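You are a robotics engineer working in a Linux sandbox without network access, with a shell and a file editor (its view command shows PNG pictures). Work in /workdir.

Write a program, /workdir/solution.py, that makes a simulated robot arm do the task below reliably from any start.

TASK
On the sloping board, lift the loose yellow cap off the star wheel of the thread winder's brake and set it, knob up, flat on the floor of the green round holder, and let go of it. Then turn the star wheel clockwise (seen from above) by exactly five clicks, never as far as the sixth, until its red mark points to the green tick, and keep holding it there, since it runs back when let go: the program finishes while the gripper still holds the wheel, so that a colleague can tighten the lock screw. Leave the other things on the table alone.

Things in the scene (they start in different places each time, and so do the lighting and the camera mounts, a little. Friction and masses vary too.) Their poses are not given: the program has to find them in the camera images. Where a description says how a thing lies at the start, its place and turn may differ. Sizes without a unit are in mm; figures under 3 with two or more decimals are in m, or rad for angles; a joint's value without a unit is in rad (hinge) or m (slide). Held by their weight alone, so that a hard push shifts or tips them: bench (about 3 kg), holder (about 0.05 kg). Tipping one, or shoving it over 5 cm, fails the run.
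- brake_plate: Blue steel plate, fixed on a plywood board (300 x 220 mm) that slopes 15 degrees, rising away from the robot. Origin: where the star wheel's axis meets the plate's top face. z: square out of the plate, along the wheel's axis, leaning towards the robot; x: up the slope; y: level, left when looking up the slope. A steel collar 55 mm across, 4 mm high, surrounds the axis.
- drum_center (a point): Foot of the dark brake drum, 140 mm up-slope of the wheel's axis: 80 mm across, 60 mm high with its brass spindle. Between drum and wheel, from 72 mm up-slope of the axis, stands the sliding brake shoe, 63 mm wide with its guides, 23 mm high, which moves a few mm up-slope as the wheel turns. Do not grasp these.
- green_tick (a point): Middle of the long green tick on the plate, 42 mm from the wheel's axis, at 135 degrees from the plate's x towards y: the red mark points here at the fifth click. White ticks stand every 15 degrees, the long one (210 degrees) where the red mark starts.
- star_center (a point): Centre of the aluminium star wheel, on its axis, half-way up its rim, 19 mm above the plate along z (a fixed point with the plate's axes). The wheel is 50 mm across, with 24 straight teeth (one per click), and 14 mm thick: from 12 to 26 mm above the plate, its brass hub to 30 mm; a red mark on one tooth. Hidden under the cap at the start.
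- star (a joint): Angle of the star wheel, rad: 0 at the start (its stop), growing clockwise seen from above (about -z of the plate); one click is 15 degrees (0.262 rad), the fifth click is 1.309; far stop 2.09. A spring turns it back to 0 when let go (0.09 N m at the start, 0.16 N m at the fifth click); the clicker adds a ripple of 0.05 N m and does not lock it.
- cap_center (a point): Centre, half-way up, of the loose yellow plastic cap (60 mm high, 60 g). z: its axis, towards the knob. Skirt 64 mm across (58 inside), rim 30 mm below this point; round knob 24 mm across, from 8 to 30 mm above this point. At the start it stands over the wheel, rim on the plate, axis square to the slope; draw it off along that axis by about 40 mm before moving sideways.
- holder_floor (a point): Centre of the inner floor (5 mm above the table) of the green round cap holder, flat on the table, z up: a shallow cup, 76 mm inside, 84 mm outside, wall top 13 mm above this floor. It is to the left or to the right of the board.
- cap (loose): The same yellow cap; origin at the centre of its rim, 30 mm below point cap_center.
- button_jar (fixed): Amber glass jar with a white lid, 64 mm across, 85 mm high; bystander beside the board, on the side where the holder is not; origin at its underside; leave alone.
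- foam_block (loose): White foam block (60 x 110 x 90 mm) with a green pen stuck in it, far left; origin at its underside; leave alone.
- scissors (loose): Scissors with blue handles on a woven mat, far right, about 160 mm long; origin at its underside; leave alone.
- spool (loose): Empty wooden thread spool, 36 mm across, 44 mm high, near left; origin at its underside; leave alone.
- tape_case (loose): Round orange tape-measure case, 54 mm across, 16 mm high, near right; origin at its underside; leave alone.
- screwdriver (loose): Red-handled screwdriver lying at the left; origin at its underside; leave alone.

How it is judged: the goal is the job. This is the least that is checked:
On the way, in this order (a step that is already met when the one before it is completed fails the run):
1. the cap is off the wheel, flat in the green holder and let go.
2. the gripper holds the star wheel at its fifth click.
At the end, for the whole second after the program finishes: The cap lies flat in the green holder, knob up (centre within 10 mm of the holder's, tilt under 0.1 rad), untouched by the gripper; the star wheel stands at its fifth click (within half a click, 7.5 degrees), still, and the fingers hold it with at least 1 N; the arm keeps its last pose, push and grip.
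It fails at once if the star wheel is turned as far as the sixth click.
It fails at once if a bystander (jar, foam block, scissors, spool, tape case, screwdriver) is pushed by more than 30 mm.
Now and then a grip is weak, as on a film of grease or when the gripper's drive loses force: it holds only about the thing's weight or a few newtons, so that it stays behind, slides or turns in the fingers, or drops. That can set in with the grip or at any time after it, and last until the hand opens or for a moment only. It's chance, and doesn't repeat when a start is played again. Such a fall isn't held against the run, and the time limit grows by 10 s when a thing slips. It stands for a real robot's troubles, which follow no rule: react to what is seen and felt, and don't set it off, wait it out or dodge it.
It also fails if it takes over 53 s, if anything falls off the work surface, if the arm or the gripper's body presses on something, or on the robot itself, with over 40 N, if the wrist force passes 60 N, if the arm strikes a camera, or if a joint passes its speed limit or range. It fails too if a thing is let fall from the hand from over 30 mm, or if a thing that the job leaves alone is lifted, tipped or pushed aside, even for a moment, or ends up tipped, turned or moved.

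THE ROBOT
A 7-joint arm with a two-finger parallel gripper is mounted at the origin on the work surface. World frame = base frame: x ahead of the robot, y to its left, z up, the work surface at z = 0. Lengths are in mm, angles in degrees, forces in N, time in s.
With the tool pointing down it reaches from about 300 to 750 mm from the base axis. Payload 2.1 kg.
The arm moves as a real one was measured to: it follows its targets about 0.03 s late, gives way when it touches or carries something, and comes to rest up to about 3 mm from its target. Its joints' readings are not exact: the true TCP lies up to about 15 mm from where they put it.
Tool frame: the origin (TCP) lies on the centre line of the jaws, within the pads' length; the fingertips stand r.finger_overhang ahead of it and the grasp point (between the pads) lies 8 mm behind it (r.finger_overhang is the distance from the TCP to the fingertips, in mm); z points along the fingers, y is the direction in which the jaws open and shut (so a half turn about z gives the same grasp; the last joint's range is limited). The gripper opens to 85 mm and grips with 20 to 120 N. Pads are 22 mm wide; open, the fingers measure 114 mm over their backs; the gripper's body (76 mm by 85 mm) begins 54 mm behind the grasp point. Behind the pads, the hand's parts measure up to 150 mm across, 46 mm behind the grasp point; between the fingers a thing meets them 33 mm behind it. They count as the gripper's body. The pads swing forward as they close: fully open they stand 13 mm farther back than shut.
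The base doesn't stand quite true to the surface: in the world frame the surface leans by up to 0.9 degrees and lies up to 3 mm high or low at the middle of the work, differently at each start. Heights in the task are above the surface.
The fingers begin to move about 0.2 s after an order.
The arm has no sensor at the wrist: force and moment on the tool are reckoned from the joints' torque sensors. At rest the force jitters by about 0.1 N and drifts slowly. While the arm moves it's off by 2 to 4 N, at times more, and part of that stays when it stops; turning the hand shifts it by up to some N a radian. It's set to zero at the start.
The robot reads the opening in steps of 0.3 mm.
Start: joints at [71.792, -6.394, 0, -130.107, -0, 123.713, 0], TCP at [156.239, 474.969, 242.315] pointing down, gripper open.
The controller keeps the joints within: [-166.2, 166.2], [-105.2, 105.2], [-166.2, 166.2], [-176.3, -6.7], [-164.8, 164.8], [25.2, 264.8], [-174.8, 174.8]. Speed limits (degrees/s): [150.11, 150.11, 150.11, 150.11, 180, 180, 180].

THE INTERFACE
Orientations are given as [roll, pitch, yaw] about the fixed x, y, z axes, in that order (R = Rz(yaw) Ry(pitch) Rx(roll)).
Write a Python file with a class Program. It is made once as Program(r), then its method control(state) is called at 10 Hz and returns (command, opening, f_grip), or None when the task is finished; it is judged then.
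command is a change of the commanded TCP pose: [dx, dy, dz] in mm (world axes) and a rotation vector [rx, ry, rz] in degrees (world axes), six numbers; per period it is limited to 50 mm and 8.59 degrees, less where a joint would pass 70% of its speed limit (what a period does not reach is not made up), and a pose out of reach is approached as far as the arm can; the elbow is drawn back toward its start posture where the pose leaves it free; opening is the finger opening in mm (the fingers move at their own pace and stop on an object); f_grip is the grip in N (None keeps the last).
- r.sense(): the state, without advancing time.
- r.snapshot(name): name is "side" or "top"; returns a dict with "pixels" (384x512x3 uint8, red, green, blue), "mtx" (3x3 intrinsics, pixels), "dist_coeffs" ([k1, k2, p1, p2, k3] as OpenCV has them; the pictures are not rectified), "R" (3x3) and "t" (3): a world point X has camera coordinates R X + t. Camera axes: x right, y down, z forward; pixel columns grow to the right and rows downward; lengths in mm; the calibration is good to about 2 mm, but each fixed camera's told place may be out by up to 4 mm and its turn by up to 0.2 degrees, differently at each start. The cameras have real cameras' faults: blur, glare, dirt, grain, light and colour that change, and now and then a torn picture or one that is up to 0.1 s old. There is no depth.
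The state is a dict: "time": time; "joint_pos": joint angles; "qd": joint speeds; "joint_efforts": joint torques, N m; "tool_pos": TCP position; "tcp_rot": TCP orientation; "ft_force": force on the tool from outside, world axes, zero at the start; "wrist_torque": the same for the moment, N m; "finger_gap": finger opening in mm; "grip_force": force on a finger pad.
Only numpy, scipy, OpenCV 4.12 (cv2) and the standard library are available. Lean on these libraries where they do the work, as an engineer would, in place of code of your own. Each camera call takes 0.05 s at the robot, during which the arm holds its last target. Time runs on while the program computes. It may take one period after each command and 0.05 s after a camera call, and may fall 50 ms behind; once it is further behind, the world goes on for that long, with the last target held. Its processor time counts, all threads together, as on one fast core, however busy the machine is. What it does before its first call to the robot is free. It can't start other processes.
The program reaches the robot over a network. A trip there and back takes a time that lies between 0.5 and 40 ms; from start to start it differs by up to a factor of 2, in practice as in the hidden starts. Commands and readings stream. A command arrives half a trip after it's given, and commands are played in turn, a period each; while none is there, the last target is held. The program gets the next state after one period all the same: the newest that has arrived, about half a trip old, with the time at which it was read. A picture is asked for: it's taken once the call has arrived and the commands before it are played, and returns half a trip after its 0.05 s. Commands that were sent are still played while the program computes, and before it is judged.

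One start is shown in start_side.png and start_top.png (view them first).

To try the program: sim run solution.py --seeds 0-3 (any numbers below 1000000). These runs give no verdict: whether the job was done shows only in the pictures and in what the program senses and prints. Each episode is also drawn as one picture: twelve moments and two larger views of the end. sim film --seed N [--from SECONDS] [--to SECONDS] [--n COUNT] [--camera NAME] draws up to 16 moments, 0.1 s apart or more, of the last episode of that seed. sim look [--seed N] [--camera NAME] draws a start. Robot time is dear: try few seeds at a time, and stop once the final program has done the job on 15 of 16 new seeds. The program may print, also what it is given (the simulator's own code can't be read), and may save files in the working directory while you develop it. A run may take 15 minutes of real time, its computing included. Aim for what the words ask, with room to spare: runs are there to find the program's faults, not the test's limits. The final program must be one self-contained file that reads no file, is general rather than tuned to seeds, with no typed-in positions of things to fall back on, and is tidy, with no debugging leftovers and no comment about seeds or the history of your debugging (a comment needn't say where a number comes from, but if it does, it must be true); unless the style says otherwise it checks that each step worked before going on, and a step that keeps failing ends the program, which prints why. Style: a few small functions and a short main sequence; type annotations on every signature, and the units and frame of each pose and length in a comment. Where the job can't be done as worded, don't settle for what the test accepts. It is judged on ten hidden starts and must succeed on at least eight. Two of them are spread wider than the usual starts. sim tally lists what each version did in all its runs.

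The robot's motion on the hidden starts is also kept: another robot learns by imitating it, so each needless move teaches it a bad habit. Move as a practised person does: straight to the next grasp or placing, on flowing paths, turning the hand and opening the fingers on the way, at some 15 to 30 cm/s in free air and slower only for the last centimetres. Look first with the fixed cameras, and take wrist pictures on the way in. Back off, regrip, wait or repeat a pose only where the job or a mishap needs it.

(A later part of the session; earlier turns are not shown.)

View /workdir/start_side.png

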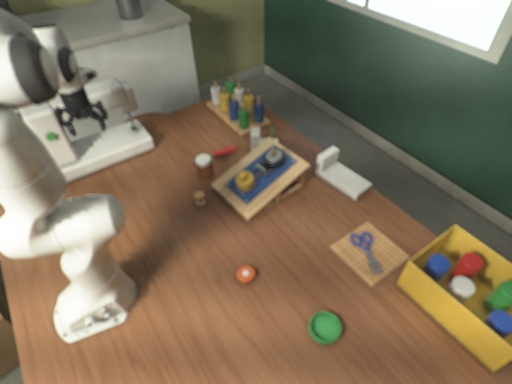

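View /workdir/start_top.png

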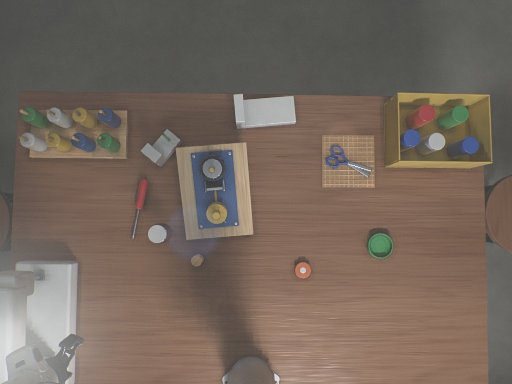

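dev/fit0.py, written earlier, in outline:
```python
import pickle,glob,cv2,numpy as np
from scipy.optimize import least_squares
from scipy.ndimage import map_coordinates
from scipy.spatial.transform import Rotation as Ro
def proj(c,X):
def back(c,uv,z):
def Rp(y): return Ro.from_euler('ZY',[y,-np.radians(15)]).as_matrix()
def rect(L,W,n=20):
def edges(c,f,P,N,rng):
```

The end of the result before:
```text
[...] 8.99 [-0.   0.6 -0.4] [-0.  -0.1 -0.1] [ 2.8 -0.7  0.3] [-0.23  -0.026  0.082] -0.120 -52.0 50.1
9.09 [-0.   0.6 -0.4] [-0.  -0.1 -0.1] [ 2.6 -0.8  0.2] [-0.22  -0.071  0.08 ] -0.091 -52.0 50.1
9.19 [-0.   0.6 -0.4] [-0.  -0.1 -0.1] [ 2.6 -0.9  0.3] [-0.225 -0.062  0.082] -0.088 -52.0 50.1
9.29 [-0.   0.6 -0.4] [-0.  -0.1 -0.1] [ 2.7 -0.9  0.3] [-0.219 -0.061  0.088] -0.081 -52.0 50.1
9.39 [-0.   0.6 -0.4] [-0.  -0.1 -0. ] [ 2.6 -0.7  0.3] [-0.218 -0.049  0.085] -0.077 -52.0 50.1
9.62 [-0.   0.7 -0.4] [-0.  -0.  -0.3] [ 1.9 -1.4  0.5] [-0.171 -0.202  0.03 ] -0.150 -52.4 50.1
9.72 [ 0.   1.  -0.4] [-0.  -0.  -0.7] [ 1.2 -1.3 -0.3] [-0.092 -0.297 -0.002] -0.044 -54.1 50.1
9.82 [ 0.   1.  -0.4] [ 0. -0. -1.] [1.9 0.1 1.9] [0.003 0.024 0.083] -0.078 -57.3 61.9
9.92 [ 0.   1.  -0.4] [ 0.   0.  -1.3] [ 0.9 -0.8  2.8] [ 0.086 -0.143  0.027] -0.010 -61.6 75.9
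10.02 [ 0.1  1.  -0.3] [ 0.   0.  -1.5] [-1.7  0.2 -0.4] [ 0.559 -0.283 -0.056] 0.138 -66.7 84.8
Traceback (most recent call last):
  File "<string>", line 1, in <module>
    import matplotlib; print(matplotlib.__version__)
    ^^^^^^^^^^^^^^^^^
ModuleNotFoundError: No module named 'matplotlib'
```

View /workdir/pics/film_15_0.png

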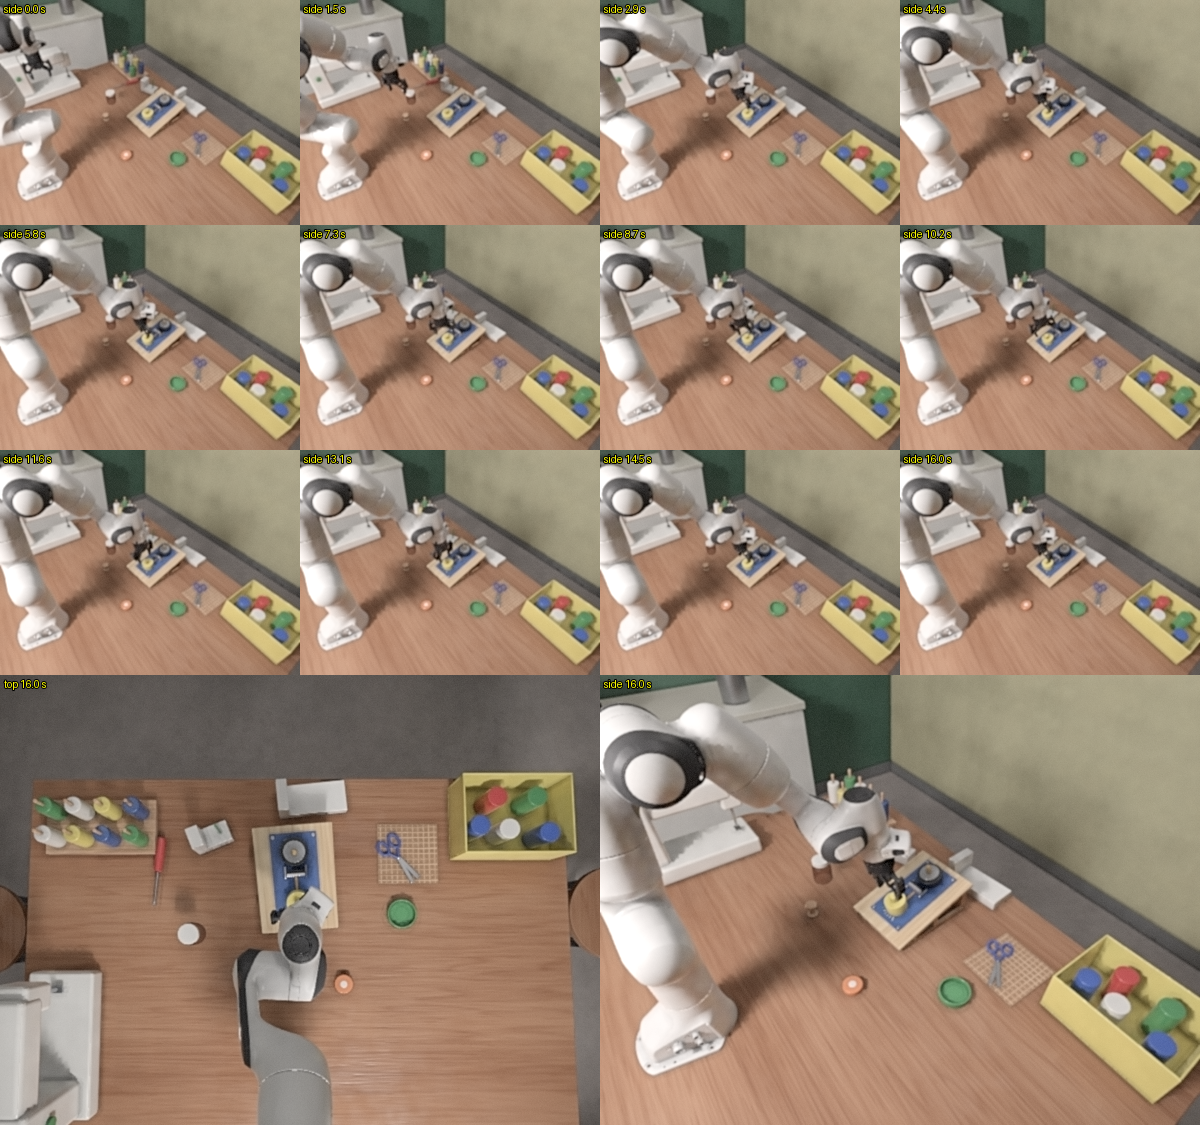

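```bash
cd /workdir; cat > dev/a2.py <<'E'
import pickle,glob,numpy as np
from scipy.spatial.transform import Rotation as Ro
np.set_printoptions(precision=4,suppress=True,linewidth=200)
for f in sorted(glob.glob('/workdir/dev/h_*.pkl')):
  L=pickle.load(open(f,'rb'))['log']
  R=Ro.from_euler('xyz',[s['tcp_rot'] for s in L],degrees=True).inv()
  F=R.apply([s['ft_force'] for s in L]);M=R.apply([s['wrist_torque'] for s in L]);E=np.array([s['joint_efforts'][6] for s in L])
  Fw=np.array([s['ft_force'] for s in L])
  for nm,X in(('F',F),('M',M[:,:2]),('FM',np.c_[F,M[:,:2]]),('Fw',Fw)):
    X=np.c_[X,np.ones(len(X))];c=np.linalg.lstsq(X,M[:,2],rcond=None)[0];print(nm,c,(M[:,2]-X@c).std().round(4),M[:,2].std().round(3))
  X=np.c_[F,np.ones(len(F))];c=np.linalg.lstsq(X,M,rcond=None)[0];print(c.T,(M-X@c).std(0))
  print()
E
python3 dev/a2.py
```

```text
F [ 0.0453  0.0145  0.0011 -0.006 ] 0.0072 0.09
M [-0.117   0.2334  0.0604] 0.0165 0.09
FM [ 0.0444  0.0112 -0.0001 -0.0179  0.0012 -0.0015] 0.007 0.09
Fw [ 0.0194 -0.0131  0.0153  0.046 ] 0.0368 0.09
[[-0.0373 -0.1864 -0.0681  0.2367]
 [ 0.1735 -0.0349 -0.0046 -0.154 ]
 [ 0.0453  0.0145  0.0011 -0.006 ]] [0.09   0.0339 0.0072]

F [-0.077  -0.008  -0.0032  0.0038] 0.0107 0.087
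M [-0.0213  0.1594  0.1163] 0.0849 0.087
FM [-0.0781 -0.0055  0.0056 -0.0742 -0.0076  0.0175] 0.0079 0.087
Fw [-0.0483 -0.0122 -0.0302  0.0446] 0.0456 0.087
[[-0.0145  0.0378  0.1115  0.1916]
 [-0.0042 -0.039   0.0617 -0.0582]
 [-0.077  -0.008  -0.0032  0.0038]] [0.0928 0.0815 0.0107]

F [-0.0205  0.072   0.0025 -0.0046] 0.0151 0.123
M [ 0.5947  0.0666 -0.114 ] 0.1049 0.123
FM [-0.0233  0.0732  0.0083 -0.1025  0.0864  0.0299] 0.0116 0.123
Fw [ 0.05   -0.0359 -0.0116  0.0696] 0.0768 0.123
[[ 0.0223  0.022   0.006   0.1886]
 [ 0.0587  0.0122 -0.0594 -0.1749]
 [-0.0205  0.072   0.0025 -0.0046]] [0.0584 0.0644 0.0151]
```

```bash
cd /workdir; cat > dev/sil.py <<'E'
import pickle,glob,cv2,numpy as np,sys
sys.path.insert(0,'/workdir/dev');from fit0 import *
def ring(r,z,c=(0,0)):
    a=np.linspace(0,2*np.pi,24,endpoint=False);return np.c_[c[0]+r*np.cos(a),c[1]+r*np.sin(a),np.full(24,z)]
def link(pts,r,hw):
    a=np.linspace(0,2*np.pi,8,endpoint=False)
    return np.array([[s*hw,y+r*np.cos(t),z+r*np.sin(t)-151.6] for y,z in pts for t in a for s in(1,-1)])
def parts():
    F=[link([(43.7,113),(43.7,148.4),(49,148.4),(52,113)],1,11),link([(68.2,98.4),(50.2,104.9),(49,116)],6,13),
       link([(62.1,51.1),(68.2,98.4)],6,13),link([(13.2,60.9),(50.2,104.9)],6,19),link([(30.6,54.9),(62.1,51.1)],8,13)]
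    return F+[f*[1,-1,1] for f in F]+[np.r_[ring(37.5,-162),ring(37.5,-130),link([(-30,55),(30,55),(-13,65),(13,65)],11,30)]]
def tool(st): return st['tool_pos'],Ro.from_euler('xyz',st['tcp_rot'],degrees=True).as_matrix()
if __name__=='__main__':
  for cam in('top','side'):
    rows=[]
    for f in sorted(glob.glob('/workdir/dev/h_*.pkl')):
        d=pickle.load(open(f,'rb'));ims=[]
        for p in [d['pics'][i] for i in(1,3,5)]:
            t,R=tool(p['st'])
            u=proj(p[cam],t)[0];u0=np.round(u).astype(int)-[32,40 if cam=='side' else 32]
            c=cv2.resize(p[cam]['pixels'][u0[1]:u0[1]+60,u0[0]:u0[0]+64],None,fx=10,fy=10,interpolation=cv2.INTER_CUBIC)
            c=(255*(c/255)**.6).astype(np.uint8)
            m=np.zeros(c.shape[:2],np.uint8)
            for P in parts(): cv2.fillConvexPoly(m,cv2.convexHull(((proj(p[cam],P@R.T+t)-u0+.5)*10).astype(np.int32)),1)
            cv2.drawContours(c,cv2.findContours(m,1,1)[0],-1,(255,0,0),1);ims.append(c)
        rows.append(np.hstack(ims))
    cv2.imwrite(f'/workdir/dev/m_{cam}.png',np.vstack(rows)[...,::-1])
E
python3 dev/sil.py
```

View /workdir/dev/m_top.png

View /workdir/dev/m_side.png

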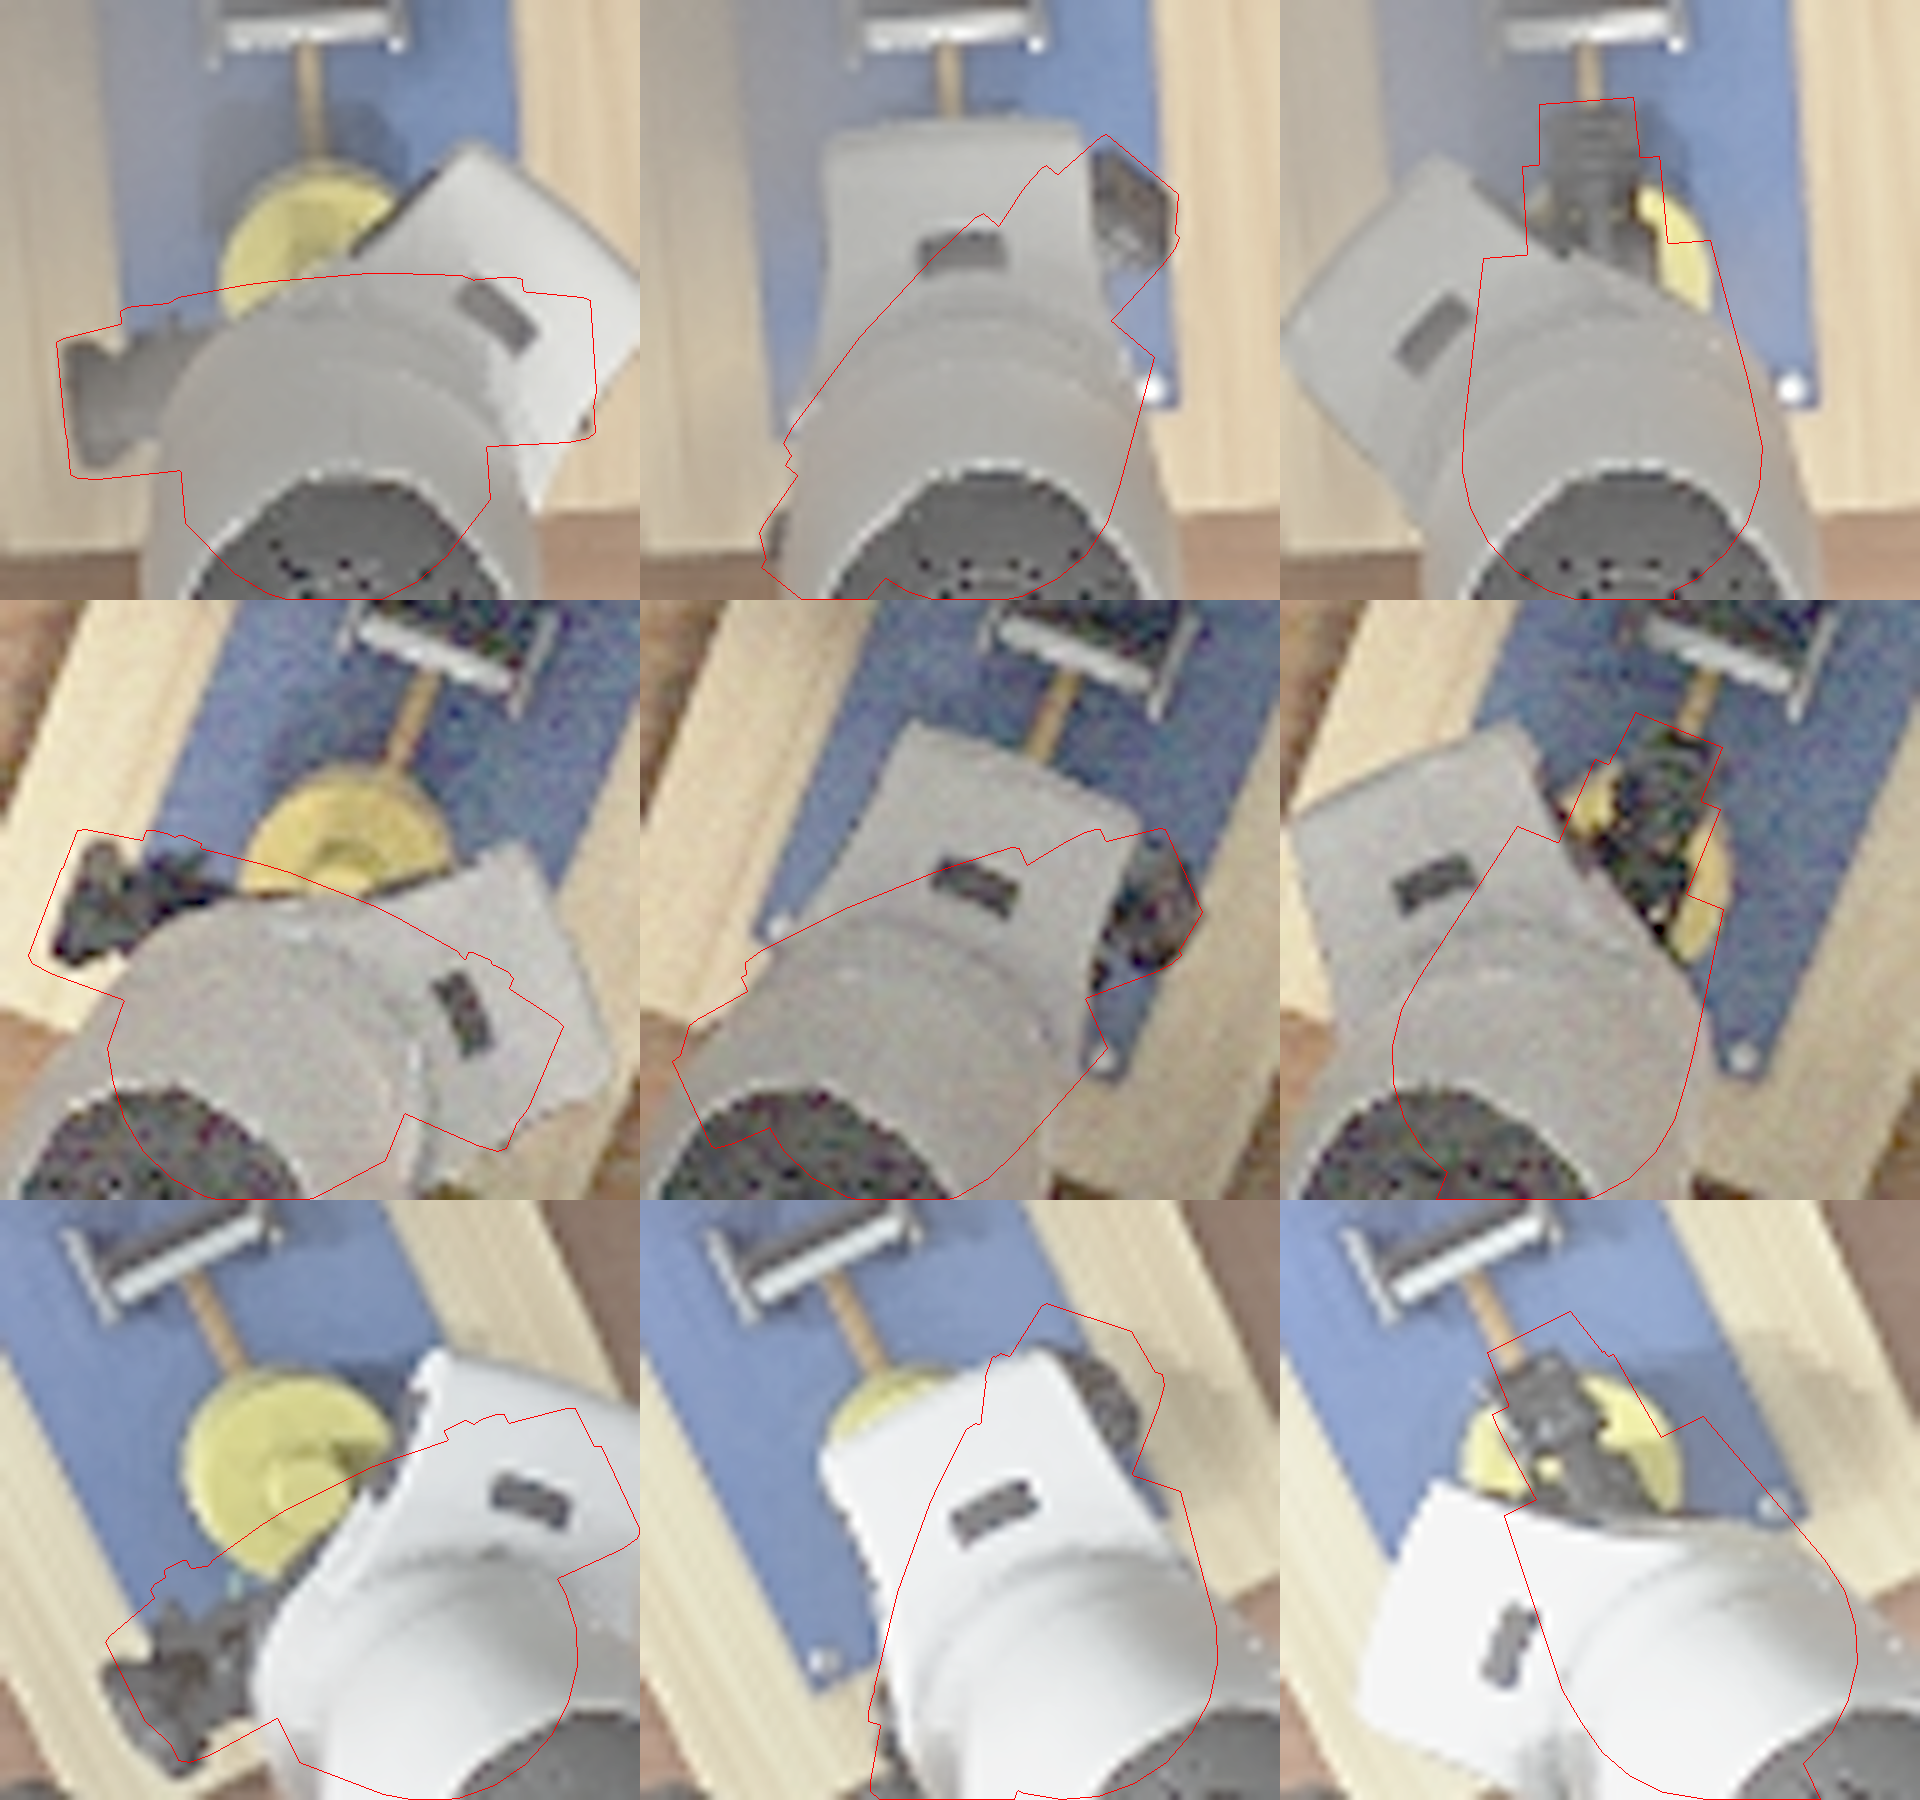

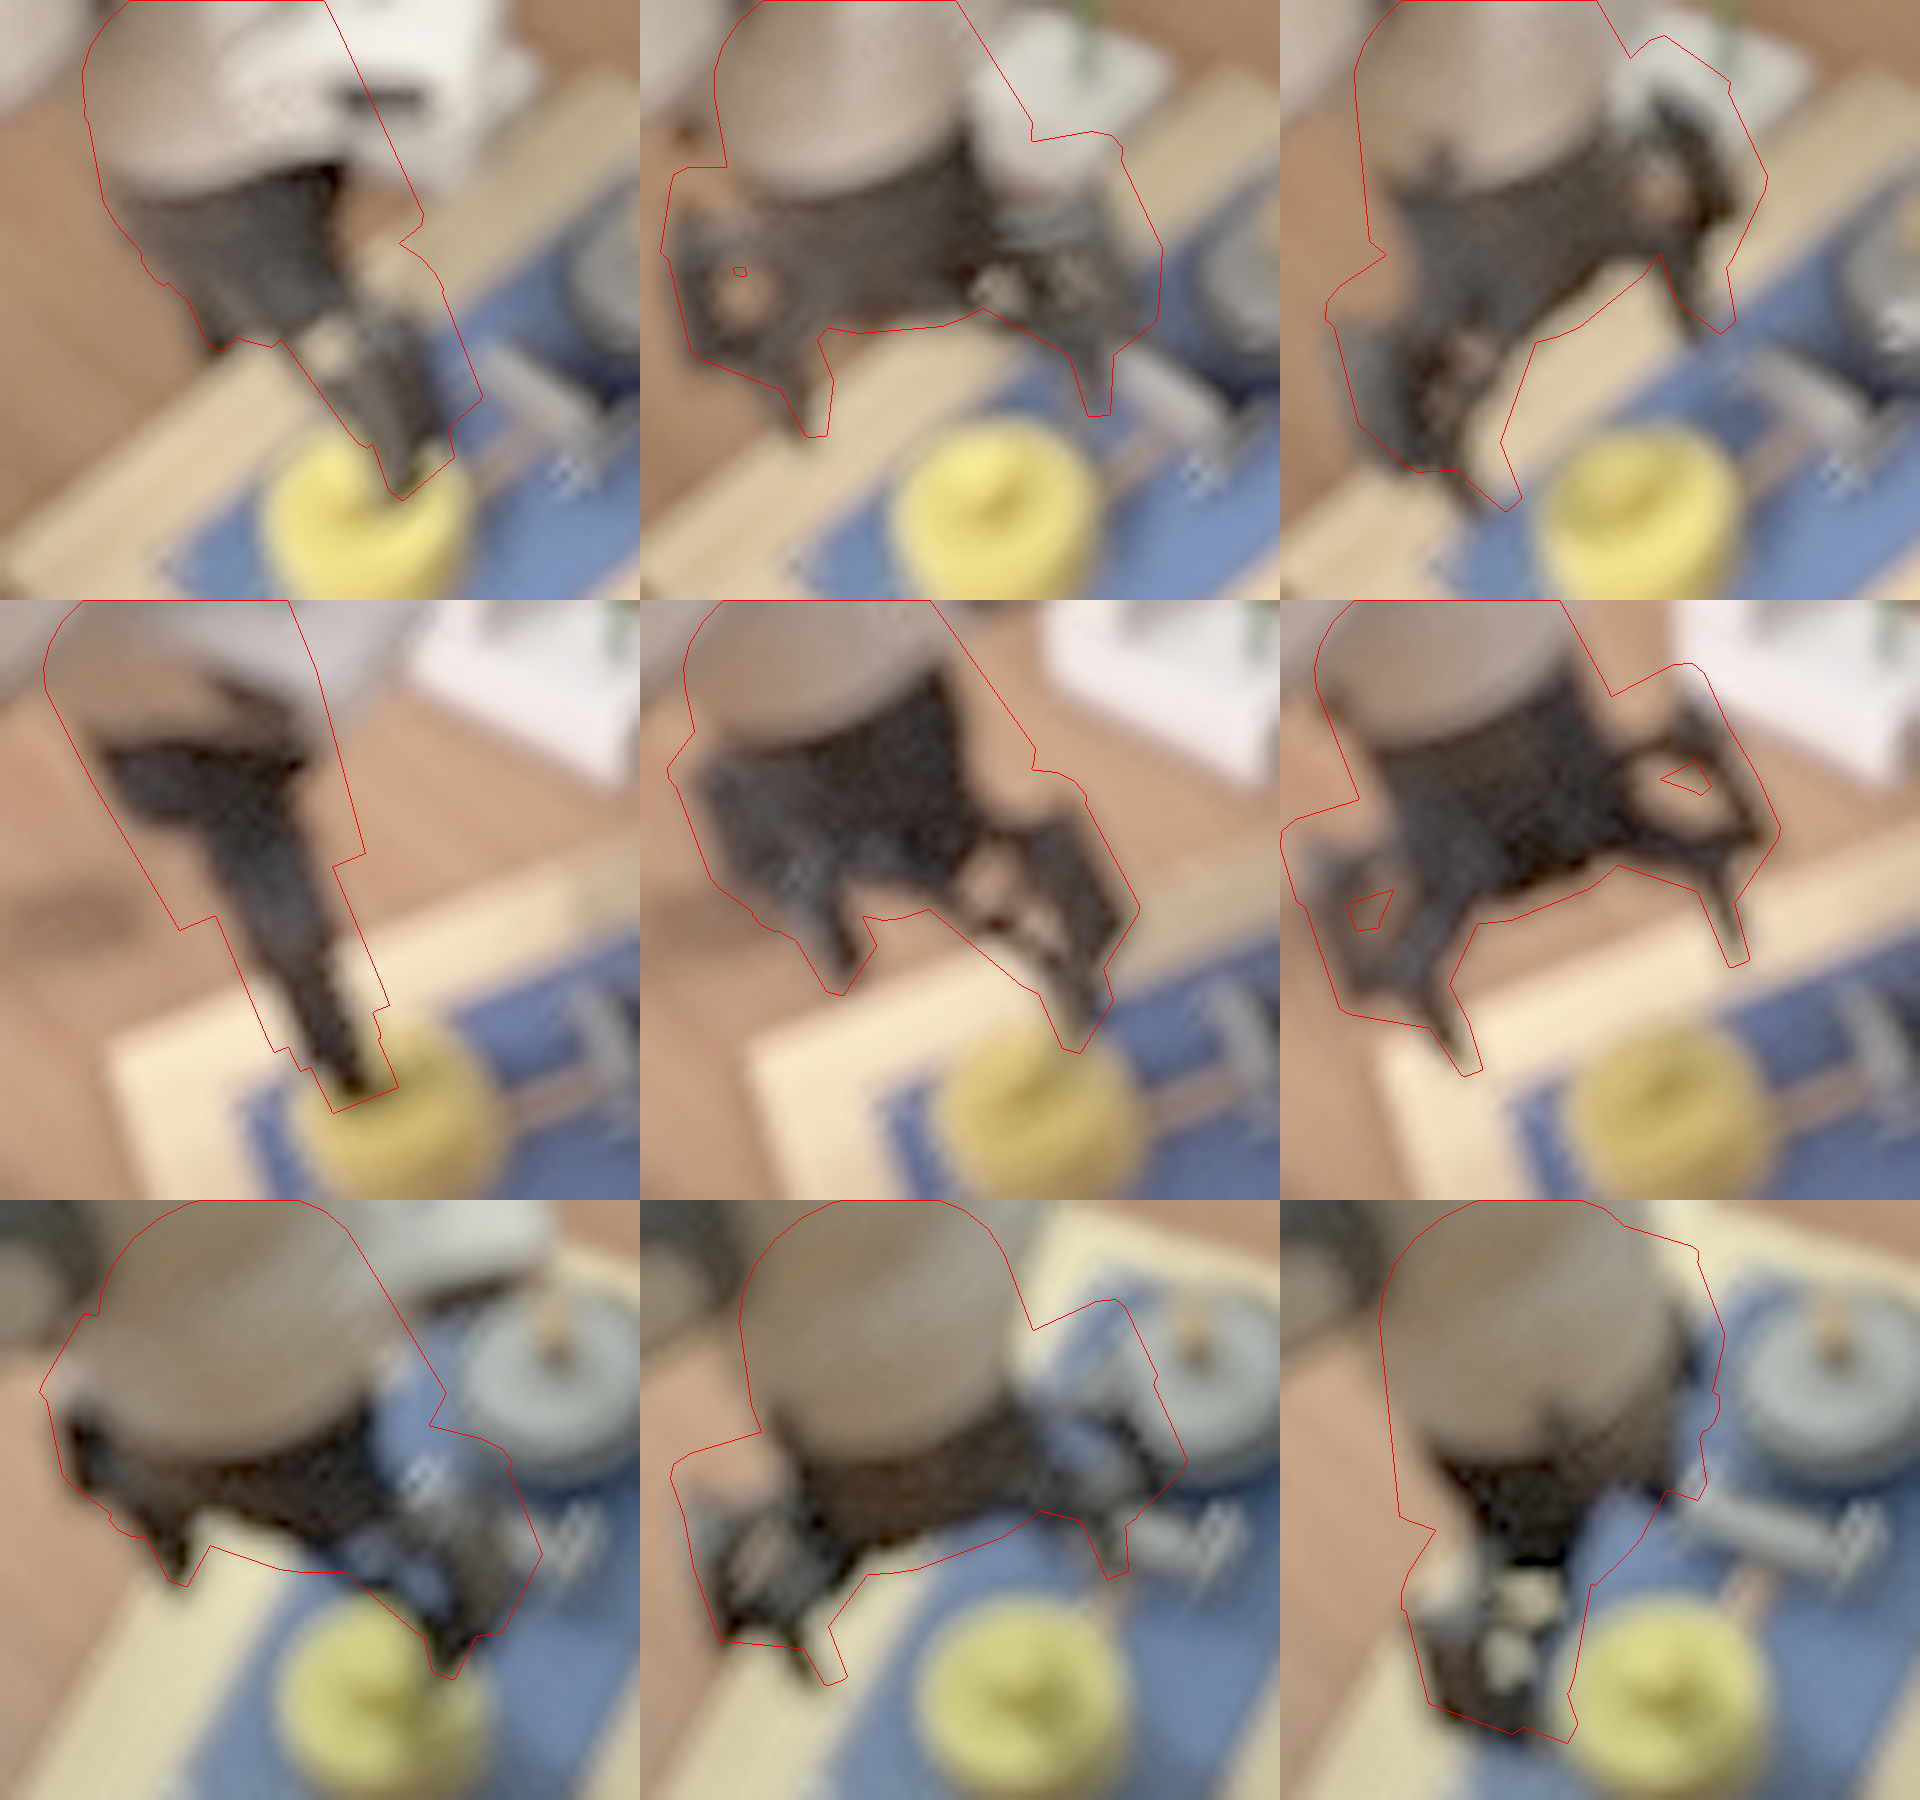

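```bash
cd /workdir; cat > dev/a3.py <<'E'
import pickle,glob,cv2,numpy as np
for f in sorted(glob.glob('/workdir/dev/g_*.pkl')):
    d=pickle.load(open(f,'rb'));o=f[-10:]
    for k in('top','side'):
        a=np.array([x['pixels'] for x in d[k]]).astype(np.float32);m=np.median(a,0)
        o+=' |'+' '.join('%.1f/%.1f/%.2f'%(abs(x-m).mean(),abs(cv2.GaussianBlur(x-m,(0,0),1.5)).mean((1,2)).max(),x.mean()/m.mean()) for x in a)
    print(o)
E
python3 dev/a3.py
```

```text
g_1013.pkl |2.9/3.6/0.97 8.1/9.9/0.92 3.4/4.1/1.03 3.4/4.1/1.03 |0.5/0.3/1.00 0.5/0.3/1.00 1.2/1.3/0.99 0.5/0.3/1.00
_11161.pkl |8.1/12.8/1.08 3.4/3.1/0.99 4.8/8.8/0.97 3.5/3.2/0.99 |0.5/0.4/1.00 0.5/0.4/1.00 0.5/0.4/1.00 0.6/0.6/1.00
_12301.pkl |1.3/1.4/0.99 2.3/3.2/1.02 1.2/1.0/1.00 1.2/1.0/1.00 |1.2/1.2/1.01 0.8/0.4/1.00 3.9/4.7/0.97 0.9/0.7/1.00
_12326.pkl |2.5/5.0/1.00 2.1/4.0/1.00 3.4/6.5/1.00 2.5/5.1/1.00 |3.8/3.9/0.99 3.9/4.1/1.01 4.0/4.2/1.00 3.9/4.3/0.99
_19045.pkl |1.1/1.1/0.99 13.0/16.1/1.12 1.1/1.0/0.99 1.1/1.0/0.99 |5.3/9.2/1.00 5.7/10.5/1.01 5.6/10.6/0.99 5.3/9.4/1.00
_19479.pkl |6.3/2.8/1.00 6.3/2.6/1.00 6.3/3.4/1.00 6.3/3.1/1.00 |0.8/1.4/1.00 2.6/4.5/1.02 2.2/3.9/0.98 0.9/1.5/1.00
_20117.pkl |0.5/0.1/1.00 13.6/16.0/1.11 0.5/0.2/1.00 2.2/2.5/0.98 |1.4/2.5/1.00 1.9/4.4/0.99 2.0/4.6/0.99 2.7/6.4/1.02
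_23719.pkl |12.4/23.0/0.99 9.4/16.9/0.99 16.0/30.2/1.00 11.3/22.6/1.00 |14.8/29.5/0.99 11.5/20.9/0.99 19.8/39.0/1.00 13.6/28.8/1.00
_25962.pkl |3.0/7.3/1.00 3.0/6.6/1.00 4.8/15.1/1.04 4.2/11.7/0.96 |0.7/0.4/1.00 0.7/0.5/1.00 0.7/0.5/1.00 1.4/1.7/1.01
g_7010.pkl |0.7/0.9/1.00 1.8/3.2/1.02 0.7/0.8/1.00 0.7/1.2/1.00 |2.1/4.2/1.00 2.1/3.7/1.00 2.2/4.5/1.00 1.9/3.6/1.00
g_8177.pkl |5.4/6.1/0.96 0.6/0.4/1.00 0.6/0.4/1.00 0.6/0.4/1.00 |1.4/1.2/1.00 1.4/1.3/1.00 1.3/0.7/1.00 1.4/0.9/1.00
g_8339.pkl |8.1/15.1/1.07 3.6/3.4/0.99 5.8/11.1/0.96 3.7/4.5/0.99 |4.3/9.6/1.02 3.6/7.1/0.99 3.7/6.9/0.99 4.2/7.3/1.00
```

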